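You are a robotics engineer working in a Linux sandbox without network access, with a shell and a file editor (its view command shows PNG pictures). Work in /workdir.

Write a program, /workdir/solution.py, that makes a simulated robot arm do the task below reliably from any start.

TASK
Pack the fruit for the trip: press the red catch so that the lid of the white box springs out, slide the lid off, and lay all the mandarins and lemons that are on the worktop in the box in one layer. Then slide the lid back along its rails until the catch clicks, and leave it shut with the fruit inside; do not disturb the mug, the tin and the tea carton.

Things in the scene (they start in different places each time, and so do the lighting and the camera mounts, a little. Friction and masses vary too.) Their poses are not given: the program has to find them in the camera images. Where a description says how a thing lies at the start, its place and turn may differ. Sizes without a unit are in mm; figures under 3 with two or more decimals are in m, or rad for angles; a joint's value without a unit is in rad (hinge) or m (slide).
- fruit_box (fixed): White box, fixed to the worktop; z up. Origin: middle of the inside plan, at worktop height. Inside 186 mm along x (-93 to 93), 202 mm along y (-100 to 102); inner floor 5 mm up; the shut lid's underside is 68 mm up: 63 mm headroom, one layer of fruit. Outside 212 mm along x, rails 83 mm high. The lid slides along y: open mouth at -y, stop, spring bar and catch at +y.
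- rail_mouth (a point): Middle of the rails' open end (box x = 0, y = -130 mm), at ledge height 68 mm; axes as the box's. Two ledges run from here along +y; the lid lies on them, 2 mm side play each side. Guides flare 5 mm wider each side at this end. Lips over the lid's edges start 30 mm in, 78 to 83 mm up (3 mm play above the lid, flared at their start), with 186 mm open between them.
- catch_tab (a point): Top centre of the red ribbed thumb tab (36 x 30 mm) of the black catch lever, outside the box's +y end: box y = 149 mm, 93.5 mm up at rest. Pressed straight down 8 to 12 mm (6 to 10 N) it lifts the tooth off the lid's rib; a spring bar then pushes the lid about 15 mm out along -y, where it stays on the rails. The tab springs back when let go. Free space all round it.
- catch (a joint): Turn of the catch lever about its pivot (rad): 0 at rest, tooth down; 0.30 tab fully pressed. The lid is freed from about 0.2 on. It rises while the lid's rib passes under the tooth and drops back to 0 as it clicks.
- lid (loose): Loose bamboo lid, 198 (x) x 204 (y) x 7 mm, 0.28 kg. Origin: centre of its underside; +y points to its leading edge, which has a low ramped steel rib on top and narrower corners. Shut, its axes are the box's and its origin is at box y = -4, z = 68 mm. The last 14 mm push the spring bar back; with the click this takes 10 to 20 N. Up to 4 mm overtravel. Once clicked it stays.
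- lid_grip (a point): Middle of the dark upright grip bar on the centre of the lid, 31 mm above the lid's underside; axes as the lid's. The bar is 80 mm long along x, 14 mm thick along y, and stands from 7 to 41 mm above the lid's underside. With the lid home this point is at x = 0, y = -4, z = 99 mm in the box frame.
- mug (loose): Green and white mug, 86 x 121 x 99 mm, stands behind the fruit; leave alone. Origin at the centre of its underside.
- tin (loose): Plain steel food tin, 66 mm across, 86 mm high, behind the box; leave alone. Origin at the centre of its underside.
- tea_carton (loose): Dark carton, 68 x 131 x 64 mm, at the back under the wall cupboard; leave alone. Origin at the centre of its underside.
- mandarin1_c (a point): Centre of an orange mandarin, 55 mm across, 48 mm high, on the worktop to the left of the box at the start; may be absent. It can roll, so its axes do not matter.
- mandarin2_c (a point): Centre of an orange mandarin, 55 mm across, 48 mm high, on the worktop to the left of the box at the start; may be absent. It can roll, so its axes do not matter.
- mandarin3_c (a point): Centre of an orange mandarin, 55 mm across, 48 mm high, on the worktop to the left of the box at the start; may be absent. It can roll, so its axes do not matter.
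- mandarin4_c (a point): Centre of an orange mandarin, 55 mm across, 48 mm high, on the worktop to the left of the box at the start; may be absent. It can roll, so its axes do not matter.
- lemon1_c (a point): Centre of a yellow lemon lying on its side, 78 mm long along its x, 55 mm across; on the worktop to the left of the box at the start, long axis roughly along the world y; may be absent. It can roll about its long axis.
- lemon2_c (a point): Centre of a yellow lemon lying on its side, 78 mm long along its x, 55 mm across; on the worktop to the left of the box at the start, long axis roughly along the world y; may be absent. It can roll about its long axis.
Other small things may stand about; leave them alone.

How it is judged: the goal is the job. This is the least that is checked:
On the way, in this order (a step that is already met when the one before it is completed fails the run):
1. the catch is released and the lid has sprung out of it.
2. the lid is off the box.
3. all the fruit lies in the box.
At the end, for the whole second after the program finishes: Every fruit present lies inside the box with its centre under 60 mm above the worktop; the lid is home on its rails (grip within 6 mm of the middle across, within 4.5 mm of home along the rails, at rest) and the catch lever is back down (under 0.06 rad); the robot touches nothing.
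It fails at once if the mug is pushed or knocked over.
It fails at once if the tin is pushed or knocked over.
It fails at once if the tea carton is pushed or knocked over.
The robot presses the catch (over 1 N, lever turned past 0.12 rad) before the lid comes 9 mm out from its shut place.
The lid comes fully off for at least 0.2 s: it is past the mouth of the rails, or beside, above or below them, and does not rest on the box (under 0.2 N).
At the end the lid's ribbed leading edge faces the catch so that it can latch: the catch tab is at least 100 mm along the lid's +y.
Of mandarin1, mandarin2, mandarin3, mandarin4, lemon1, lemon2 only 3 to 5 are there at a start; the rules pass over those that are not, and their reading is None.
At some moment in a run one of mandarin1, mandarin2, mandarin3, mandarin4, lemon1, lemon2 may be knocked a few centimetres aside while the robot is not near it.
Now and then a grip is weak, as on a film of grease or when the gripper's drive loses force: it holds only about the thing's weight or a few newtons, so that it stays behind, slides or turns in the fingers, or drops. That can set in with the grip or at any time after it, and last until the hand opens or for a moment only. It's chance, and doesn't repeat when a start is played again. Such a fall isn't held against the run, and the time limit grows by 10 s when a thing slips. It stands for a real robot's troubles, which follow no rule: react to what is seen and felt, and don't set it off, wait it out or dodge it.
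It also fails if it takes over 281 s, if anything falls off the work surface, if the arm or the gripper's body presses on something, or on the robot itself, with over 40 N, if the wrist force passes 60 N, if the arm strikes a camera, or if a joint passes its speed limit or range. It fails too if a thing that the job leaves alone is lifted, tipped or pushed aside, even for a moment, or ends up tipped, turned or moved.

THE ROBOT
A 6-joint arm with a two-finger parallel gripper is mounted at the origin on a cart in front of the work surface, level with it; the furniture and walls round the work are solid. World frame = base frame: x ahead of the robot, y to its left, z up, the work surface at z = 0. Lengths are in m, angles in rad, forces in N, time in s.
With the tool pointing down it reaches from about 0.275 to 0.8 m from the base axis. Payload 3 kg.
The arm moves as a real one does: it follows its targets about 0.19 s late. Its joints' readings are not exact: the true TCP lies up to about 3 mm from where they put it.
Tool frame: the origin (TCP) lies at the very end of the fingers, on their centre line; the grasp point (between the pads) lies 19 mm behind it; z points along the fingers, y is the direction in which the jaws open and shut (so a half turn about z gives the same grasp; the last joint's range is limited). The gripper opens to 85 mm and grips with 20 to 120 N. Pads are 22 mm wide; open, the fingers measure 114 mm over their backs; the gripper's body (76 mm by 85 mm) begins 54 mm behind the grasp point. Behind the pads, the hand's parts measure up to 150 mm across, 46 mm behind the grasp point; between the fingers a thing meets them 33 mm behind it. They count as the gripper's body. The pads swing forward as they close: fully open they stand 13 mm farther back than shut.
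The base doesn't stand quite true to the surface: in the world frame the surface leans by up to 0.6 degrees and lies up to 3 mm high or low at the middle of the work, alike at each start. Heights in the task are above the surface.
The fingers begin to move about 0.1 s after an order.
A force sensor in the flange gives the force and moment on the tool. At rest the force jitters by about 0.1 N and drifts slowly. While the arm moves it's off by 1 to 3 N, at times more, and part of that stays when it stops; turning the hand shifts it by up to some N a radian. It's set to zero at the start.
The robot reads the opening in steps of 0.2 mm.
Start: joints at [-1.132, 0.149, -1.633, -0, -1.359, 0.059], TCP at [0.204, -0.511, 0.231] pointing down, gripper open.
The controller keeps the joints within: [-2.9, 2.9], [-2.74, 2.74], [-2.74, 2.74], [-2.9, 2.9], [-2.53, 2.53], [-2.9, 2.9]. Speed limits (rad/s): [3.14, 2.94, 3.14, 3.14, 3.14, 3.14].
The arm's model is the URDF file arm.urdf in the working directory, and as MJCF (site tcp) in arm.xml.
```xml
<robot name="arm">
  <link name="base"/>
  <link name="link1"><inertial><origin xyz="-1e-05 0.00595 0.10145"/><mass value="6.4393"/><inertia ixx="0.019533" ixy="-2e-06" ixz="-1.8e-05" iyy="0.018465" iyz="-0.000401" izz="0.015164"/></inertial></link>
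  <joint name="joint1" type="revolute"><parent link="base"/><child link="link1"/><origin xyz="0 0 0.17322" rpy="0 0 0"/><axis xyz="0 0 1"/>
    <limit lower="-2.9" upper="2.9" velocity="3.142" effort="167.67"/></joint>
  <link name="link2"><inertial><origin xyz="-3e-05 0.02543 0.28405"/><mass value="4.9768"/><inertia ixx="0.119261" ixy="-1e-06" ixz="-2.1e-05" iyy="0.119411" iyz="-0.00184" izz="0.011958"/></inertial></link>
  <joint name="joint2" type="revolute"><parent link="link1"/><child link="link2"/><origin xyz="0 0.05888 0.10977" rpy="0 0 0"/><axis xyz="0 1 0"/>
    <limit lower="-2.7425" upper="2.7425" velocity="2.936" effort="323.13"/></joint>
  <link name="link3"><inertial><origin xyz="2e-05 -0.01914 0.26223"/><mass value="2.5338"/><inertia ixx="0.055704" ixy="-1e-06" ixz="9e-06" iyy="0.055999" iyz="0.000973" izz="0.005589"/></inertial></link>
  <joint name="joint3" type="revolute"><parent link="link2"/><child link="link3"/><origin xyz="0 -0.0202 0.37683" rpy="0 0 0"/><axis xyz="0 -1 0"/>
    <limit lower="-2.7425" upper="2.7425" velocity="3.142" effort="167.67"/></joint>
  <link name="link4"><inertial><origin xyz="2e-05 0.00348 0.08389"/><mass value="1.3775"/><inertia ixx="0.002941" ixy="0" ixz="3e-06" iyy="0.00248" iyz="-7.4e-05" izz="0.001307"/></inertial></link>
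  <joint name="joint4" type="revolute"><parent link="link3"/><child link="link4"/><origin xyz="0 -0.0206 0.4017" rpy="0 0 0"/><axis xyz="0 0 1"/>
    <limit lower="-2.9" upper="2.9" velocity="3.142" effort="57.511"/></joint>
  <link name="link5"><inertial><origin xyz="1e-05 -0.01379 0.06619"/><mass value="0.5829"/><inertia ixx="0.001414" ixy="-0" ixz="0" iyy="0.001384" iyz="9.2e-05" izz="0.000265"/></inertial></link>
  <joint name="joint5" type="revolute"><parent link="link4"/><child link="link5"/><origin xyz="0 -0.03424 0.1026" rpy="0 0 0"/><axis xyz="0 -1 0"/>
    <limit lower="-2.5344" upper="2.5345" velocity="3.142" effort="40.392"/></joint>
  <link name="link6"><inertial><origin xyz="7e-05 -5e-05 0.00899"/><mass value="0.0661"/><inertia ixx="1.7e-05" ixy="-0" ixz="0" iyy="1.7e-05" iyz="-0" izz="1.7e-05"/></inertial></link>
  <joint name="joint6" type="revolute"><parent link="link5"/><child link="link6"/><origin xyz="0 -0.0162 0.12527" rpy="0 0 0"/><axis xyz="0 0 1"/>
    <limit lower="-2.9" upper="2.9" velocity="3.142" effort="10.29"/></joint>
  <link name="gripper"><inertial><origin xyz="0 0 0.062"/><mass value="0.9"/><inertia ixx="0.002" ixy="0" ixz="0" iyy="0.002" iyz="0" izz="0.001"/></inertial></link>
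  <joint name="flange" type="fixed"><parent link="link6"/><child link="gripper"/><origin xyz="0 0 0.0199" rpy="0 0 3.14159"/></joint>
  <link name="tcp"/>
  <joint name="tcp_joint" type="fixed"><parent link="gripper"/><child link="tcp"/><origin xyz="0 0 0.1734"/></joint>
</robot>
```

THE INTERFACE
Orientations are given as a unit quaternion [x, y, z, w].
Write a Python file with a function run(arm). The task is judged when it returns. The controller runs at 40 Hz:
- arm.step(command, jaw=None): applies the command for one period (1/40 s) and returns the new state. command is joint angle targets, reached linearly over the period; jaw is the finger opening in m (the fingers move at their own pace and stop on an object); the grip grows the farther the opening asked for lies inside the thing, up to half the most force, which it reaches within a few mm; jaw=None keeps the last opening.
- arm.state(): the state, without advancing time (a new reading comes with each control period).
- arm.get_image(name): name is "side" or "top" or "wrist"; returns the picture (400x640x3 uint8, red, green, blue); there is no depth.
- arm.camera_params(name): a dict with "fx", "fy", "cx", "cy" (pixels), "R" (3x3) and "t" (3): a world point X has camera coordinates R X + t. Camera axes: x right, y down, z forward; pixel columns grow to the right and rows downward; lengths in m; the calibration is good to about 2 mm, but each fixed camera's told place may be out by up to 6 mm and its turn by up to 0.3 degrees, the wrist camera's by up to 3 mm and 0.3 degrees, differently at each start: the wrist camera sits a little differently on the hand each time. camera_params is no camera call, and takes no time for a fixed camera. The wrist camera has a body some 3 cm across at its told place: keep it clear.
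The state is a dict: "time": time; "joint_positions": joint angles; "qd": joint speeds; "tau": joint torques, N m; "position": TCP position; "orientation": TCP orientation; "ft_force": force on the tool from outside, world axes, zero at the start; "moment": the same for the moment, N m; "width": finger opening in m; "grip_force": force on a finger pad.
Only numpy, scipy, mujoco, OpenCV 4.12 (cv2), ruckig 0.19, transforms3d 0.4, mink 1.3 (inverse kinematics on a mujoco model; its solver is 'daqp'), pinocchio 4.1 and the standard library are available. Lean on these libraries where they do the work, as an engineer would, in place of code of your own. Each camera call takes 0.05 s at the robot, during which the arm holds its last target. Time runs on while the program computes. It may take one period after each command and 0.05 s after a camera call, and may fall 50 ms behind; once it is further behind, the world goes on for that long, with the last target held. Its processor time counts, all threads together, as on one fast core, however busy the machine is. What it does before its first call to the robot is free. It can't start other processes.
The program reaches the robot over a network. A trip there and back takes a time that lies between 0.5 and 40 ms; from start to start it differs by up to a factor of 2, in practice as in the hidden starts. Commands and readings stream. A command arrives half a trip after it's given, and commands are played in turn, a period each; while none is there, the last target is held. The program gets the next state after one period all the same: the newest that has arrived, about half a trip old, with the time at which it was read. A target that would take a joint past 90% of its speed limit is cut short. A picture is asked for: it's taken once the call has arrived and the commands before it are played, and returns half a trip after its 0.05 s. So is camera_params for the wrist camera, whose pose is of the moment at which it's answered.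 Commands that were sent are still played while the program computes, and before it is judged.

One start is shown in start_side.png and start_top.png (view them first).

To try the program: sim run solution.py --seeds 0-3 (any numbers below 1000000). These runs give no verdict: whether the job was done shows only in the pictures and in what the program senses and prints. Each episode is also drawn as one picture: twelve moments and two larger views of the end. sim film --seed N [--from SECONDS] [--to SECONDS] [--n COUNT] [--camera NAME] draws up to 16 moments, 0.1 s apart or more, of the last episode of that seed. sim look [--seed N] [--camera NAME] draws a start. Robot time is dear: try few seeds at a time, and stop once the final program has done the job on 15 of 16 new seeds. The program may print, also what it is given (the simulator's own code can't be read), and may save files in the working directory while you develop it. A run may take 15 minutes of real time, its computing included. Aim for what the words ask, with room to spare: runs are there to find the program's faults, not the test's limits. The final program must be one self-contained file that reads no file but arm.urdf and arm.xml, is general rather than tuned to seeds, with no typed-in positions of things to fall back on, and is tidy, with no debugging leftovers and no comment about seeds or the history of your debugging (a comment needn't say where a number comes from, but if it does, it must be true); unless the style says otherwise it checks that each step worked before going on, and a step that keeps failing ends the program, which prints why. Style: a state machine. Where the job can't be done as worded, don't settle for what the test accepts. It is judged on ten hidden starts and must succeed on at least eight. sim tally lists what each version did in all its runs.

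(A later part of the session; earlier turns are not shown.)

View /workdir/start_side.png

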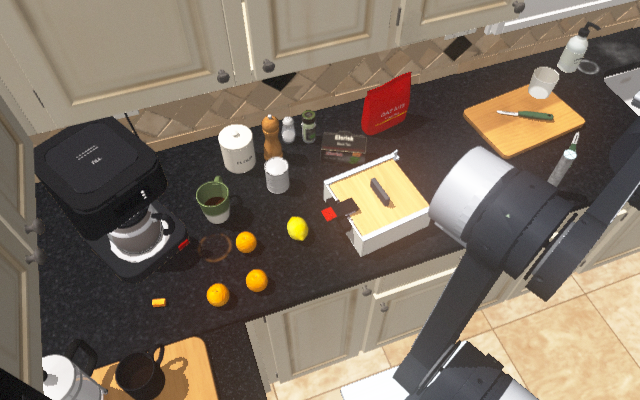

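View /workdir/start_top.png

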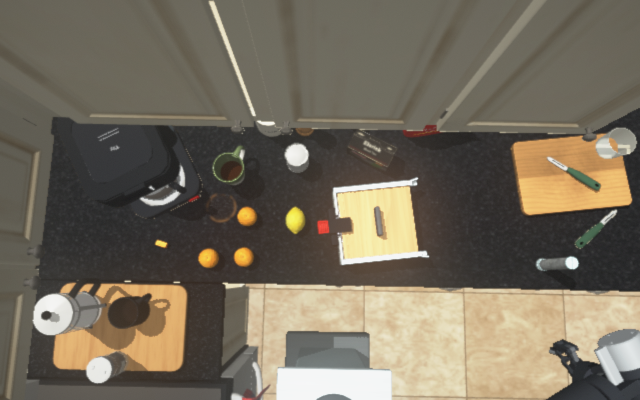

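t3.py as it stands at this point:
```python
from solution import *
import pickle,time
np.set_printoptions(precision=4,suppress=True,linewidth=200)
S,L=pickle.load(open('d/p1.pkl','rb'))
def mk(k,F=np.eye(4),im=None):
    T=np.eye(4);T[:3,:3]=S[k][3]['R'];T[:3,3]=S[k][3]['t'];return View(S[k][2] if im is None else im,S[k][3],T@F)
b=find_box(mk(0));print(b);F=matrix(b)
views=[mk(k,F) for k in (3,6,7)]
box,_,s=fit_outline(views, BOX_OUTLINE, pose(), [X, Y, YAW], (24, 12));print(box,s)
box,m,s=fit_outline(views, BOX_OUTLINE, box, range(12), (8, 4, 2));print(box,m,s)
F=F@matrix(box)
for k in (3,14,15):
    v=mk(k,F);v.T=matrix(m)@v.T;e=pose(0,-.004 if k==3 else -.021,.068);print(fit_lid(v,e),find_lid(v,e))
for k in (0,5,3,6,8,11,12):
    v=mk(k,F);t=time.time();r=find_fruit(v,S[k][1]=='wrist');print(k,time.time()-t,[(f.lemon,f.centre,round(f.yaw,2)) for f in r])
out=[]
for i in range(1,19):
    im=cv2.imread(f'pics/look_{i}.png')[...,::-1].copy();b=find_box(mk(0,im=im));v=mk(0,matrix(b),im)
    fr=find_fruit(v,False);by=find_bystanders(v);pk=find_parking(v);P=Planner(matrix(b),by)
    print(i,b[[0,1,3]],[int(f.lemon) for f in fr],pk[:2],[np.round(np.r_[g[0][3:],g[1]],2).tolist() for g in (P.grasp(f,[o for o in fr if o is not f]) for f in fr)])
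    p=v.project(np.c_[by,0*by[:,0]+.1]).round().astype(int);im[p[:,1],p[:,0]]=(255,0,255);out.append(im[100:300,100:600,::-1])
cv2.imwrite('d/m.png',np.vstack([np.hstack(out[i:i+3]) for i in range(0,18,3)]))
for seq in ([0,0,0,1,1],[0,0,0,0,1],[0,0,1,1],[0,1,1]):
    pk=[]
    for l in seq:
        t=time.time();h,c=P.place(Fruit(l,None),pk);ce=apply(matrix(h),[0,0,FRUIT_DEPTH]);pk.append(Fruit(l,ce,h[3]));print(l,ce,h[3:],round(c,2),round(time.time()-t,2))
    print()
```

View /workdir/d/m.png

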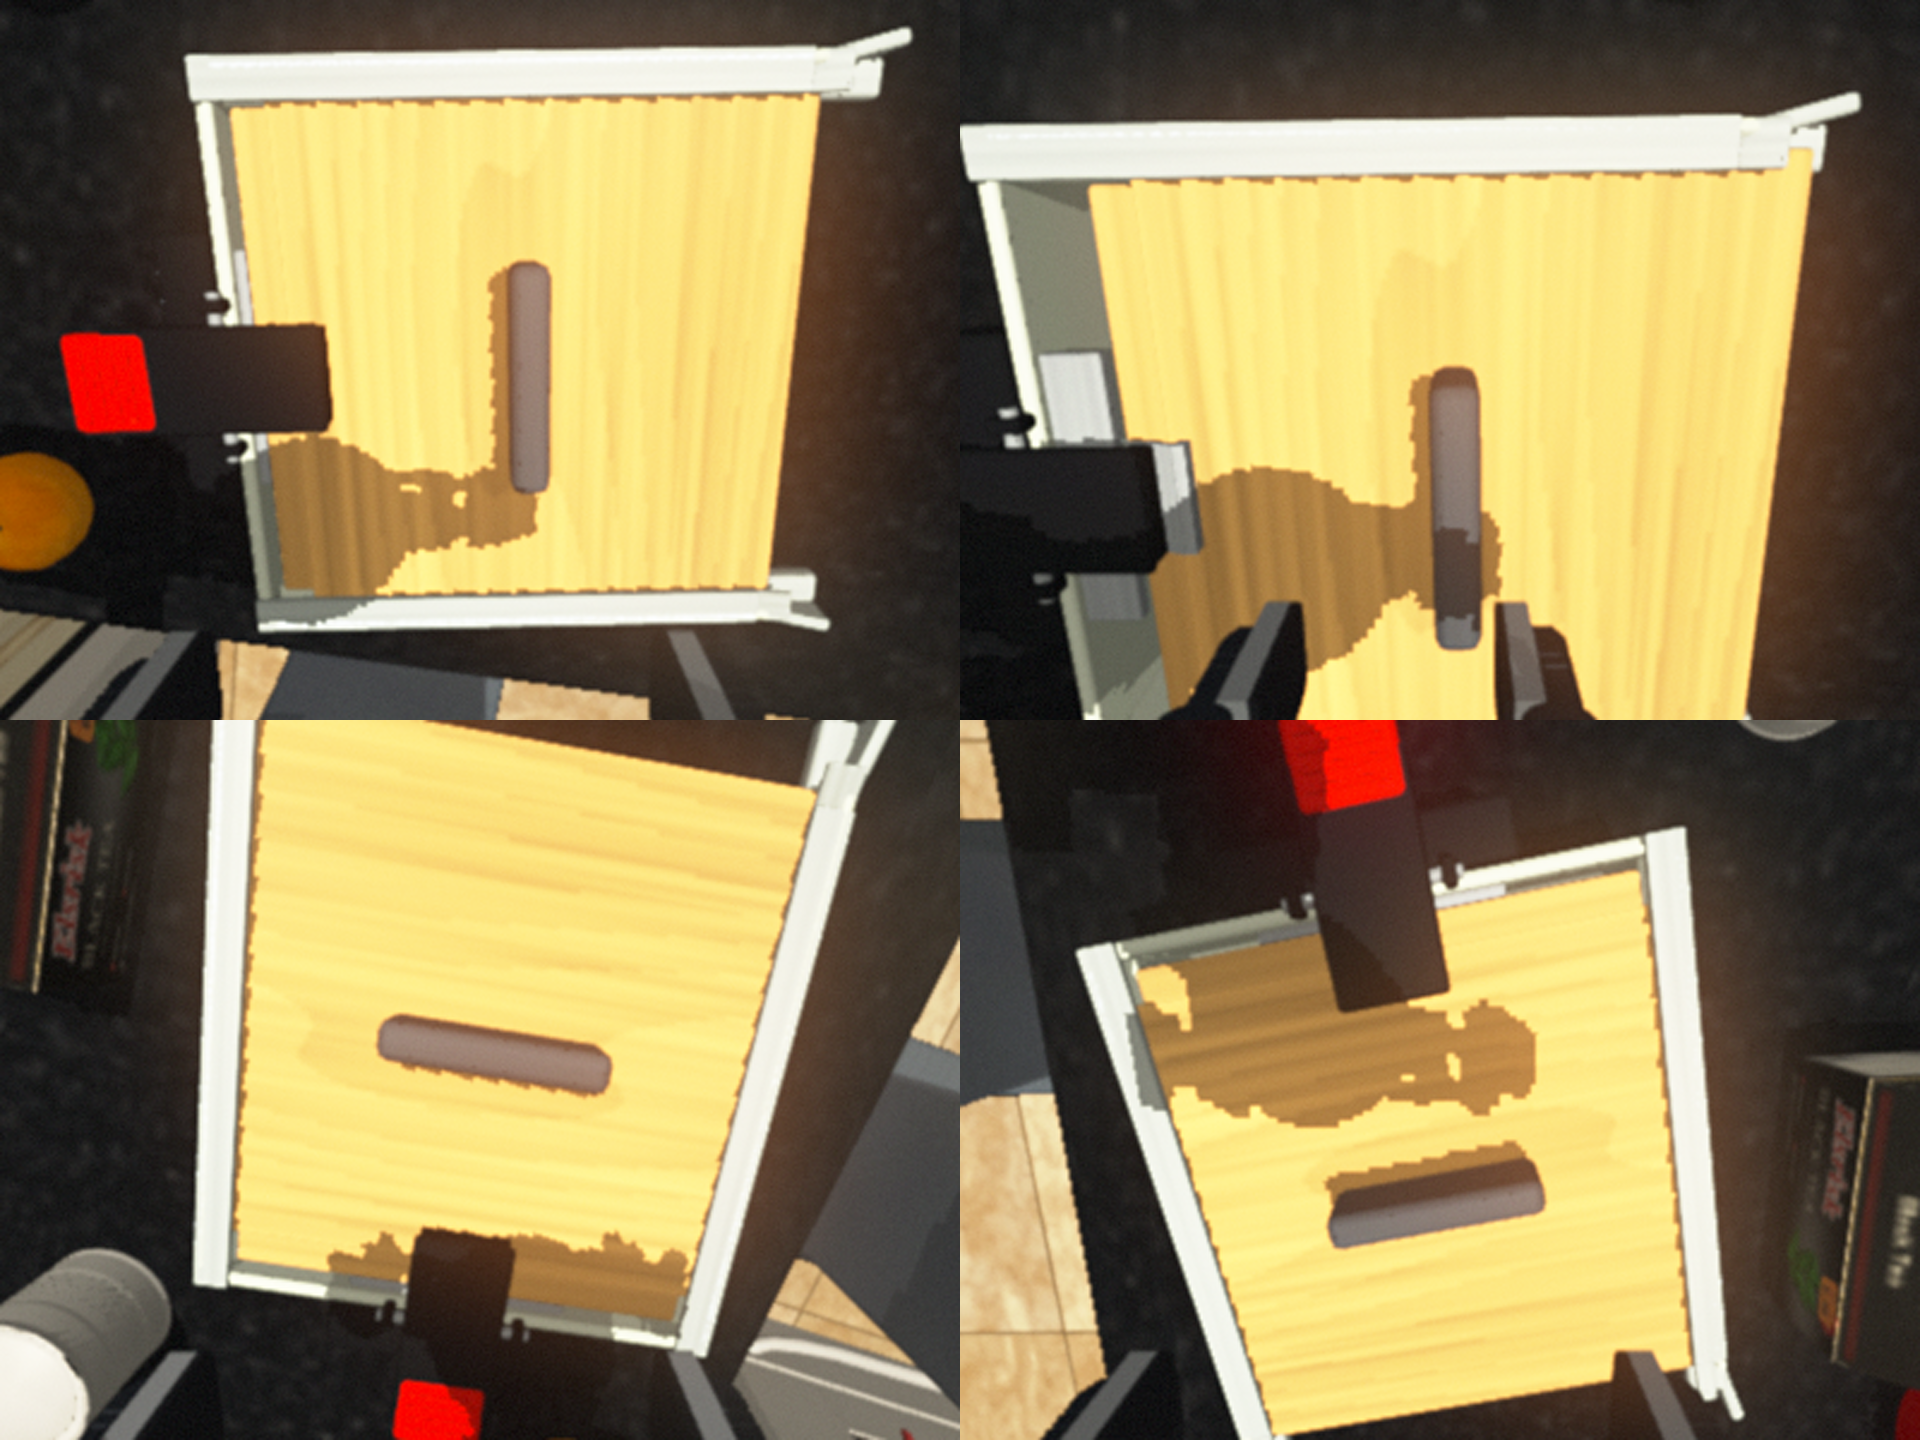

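```bash
cd /workdir; for s in $(seq 19 42); do sim look --seed $s --camera top >/dev/null; done; cat > t4.py <<'E'
exec(open('t3.py').read().split('b=find_box')[0])
for i in range(1,43):
    im=cv2.imread(f'pics/look_{i}.png')[...,::-1].copy();v=mk(0,matrix(pose(.55,-.05)),im)
    fr=find_fruit(v,False);o=[]
    for f in fr:
        m=np.zeros((400,640),'u1');cv2.circle(m,tuple(v.project(f.centre).round().astype(int).tolist()),9,1,-1);m=m>0
        o.append('%d/%d s%d'%(*np.percentile(v.hue[m],[15,50]),np.percentile(v.sat[m],10)))
    r=v.colour((-8,6),90,120);r[:180]=0;r[260:]=0;r[:,:270]=0;r[:,400:]=0;y,x=np.argwhere(r).mean(0).astype(int)
    sl=np.s_[y-15:y+15,x+35:x+45]
    print(i,o,'tab',v.hue[y,x],v.sat[y,x],'lid',np.median(v.hue[sl]),np.percentile(v.sat[sl],[10,50]),np.median(v.val[sl]),len(wooden_squares(v,.075)))
E
python3 t4.py
```

```text
1 ['27/28 s161', '26/28 s160', '17/20 s188', '17/20 s187'] tab 2 193 lid 26.0 [80. 85.] 247.0 1
2 ['25/28 s147', '16/20 s183', '16/19 s182', '16/19 s181', '16/20 s182'] tab 1 188 lid 24.0 [81. 87.] 246.0 1
3 ['16/19 s181', '16/19 s180', '16/18 s181'] tab 1 183 lid 24.0 [72. 76.] 246.0 1
4 ['28/29 s148', '27/29 s147', '17/22 s177', '16/22 s176', '17/22 s177'] tab 2 168 lid 28.0 [54. 61.] 244.0 1
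5 ['28/30 s147', '17/22 s171', '17/23 s170'] tab 2 189 lid 29.0 [52. 58.] 246.0 0
6 ['26/29 s151', '16/19 s179', '27/28 s151', '16/19 s180', '16/19 s178'] tab 2 171 lid 27.0 [60. 67.] 240.0 1
7 ['27/29 s148', '27/29 s150', '16/21 s178', '17/21 s178'] tab 2 179 lid 24.0 [78. 86.] 246.0 1
8 ['27/29 s149', '17/23 s175', '17/22 s177'] tab 3 162 lid 29.0 [51. 60.] 246.0 2
9 ['27/29 s151', '27/29 s152', '16/20 s180', '16/16 s125'] tab 1 185 lid 25.0 [77. 82.] 246.0 1
10 ['26/28 s161', '26/27 s158', '16/18 s182', '16/18 s183'] tab 2 181 lid 23.0 [88. 90.] 246.0 1
11 ['25/27 s154', '16/19 s181', '16/19 s182'] tab 1 200 lid 25.0 [69.9 77. ] 247.0 1
12 ['28/29 s147', '17/22 s174', '17/22 s174', '17/22 s174'] tab 2 164 lid 25.0 [61.  71.5] 247.0 1
13 ['27/28 s153', '17/19 s181', '16/19 s180'] tab 2 162 lid 24.0 [82. 87.] 246.0 1
14 ['27/28 s156', '27/28 s156', '17/20 s183'] tab 1 188 lid 22.0 [92. 99.] 241.0 1
15 ['27/29 s149', '16/22 s169', '17/22 s169'] tab 3 155 lid 28.0 [50. 59.] 245.0 1
16 ['27/29 s151', '17/21 s181', '17/21 s181'] tab 2 188 lid 24.0 [85.9 91. ] 245.0 1
17 ['26/28 s160', '16/19 s186', '16/19 s187', '16/19 s186'] tab 2 180 lid 25.0 [84. 88.] 246.0 1
18 ['27/29 s152', '16/20 s179', '17/20 s180', '15/16 s124'] tab 2 190 lid 23.0 [89.9 93.5] 243.0 1
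19 ['26/28 s153', '27/28 s153', '16/20 s178', '16/20 s174', '17/20 s179'] tab 2 181 lid 24.0 [75. 81.] 246.0 1
20 ['17/23 s170', '17/22 s171', '16/18 s173'] tab 2 188 lid 23.0 [83. 90.] 244.0 0
21 ['27/29 s150', '27/29 s150', '17/21 s177', '16/20 s173'] tab 2 173 lid 24.0 [73. 77.] 246.0 1
22 ['27/29 s145', '16/23 s169', '16/23 s169', '17/22 s174'] tab 2 158 lid 29.0 [39. 45.] 246.0 0
23 ['25/29 s138', '24/28 s144', '16/19 s180', '16/18 s182', '16/21 s182'] tab 2 200 lid 24.0 [94. 98.] 245.0 1
24 ['27/30 s147', '16/21 s170', '17/21 s179'] tab 2 177 lid 29.0 [63. 76.] 236.0 1
25 ['25/28 s155', '16/19 s182', '15/18 s179'] tab 2 190 lid 25.0 [62. 70.] 247.0 1
26 ['27/29 s151', '27/29 s152', '17/20 s177', '17/20 s178', '17/20 s177'] tab 2 182 lid 24.0 [75. 83.] 246.0 1
27 ['28/29 s150', '27/29 s151', '17/22 s180', '17/21 s179'] tab 1 199 lid 24.0 [80. 85.] 246.0 1
28 ['27/29 s149', '17/20 s180', '17/20 s180', '17/20 s179'] tab 1 181 lid 26.0 [65. 70.] 246.0 1
29 ['17/20 s184', '17/20 s182', '17/20 s183'] tab 1 195 lid 22.0 [87. 91.] 245.0 1
30 ['16/20 s177', '17/20 s179', '16/20 s177'] tab 2 169 lid 23.0 [85. 94.] 243.0 1
31 ['27/28 s155', '16/19 s182', '16/19 s182', '16/19 s183'] tab 2 158 lid 26.0 [82. 87.] 244.0 1
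32 ['28/30 s139', '17/23 s171', '17/23 s168', '17/23 s169'] tab 1 181 lid 27.5 [53. 60.] 245.0 1
33 ['28/29 s146', '28/29 s146', '17/22 s173', '17/22 s171'] tab 1 194 lid 26.0 [64. 67.] 246.0 1
34 ['26/28 s158', '16/19 s184', '16/19 s184', '16/19 s182'] tab 3 172 lid 26.0 [69. 79.] 244.0 1
35 ['26/29 s148', '17/21 s173', '16/20 s176'] tab 3 165 lid 24.0 [81. 82.] 245.0 2
36 ['27/29 s157', '16/20 s183', '16/20 s181', '16/20 s183'] tab 2 181 lid 25.0 [86. 90.] 243.0 1
37 ['27/29 s148', '26/29 s149', '17/21 s179', '17/21 s177', '17/21 s174'] tab 2 184 lid 28.0 [63. 69.] 246.0 1
38 ['27/29 s149', '17/20 s179', '16/20 s180', '17/21 s178'] tab 2 177 lid 28.0 [59. 66.] 245.0 1
39 ['27/29 s147', '27/29 s147', '17/21 s175', '16/21 s171', '16/22 s174', '15/15 s130'] tab 2 177 lid 25.0 [75. 77.] 246.0 1
40 ['26/28 s151', '16/20 s175', '17/20 s178'] tab 2 149 lid 24.0 [75. 79.] 246.0 1
41 ['27/28 s151', '27/28 s150', '17/20 s180', '16/20 s179', '16/19 s178'] tab 2 155 lid 22.0 [85. 92.] 245.0 1
42 ['27/28 s149', '16/20 s175', '16/20 s178', '17/19 s175', '16/19 s179'] tab 2 153 lid 25.0 [75. 83.] 245.0 1
```

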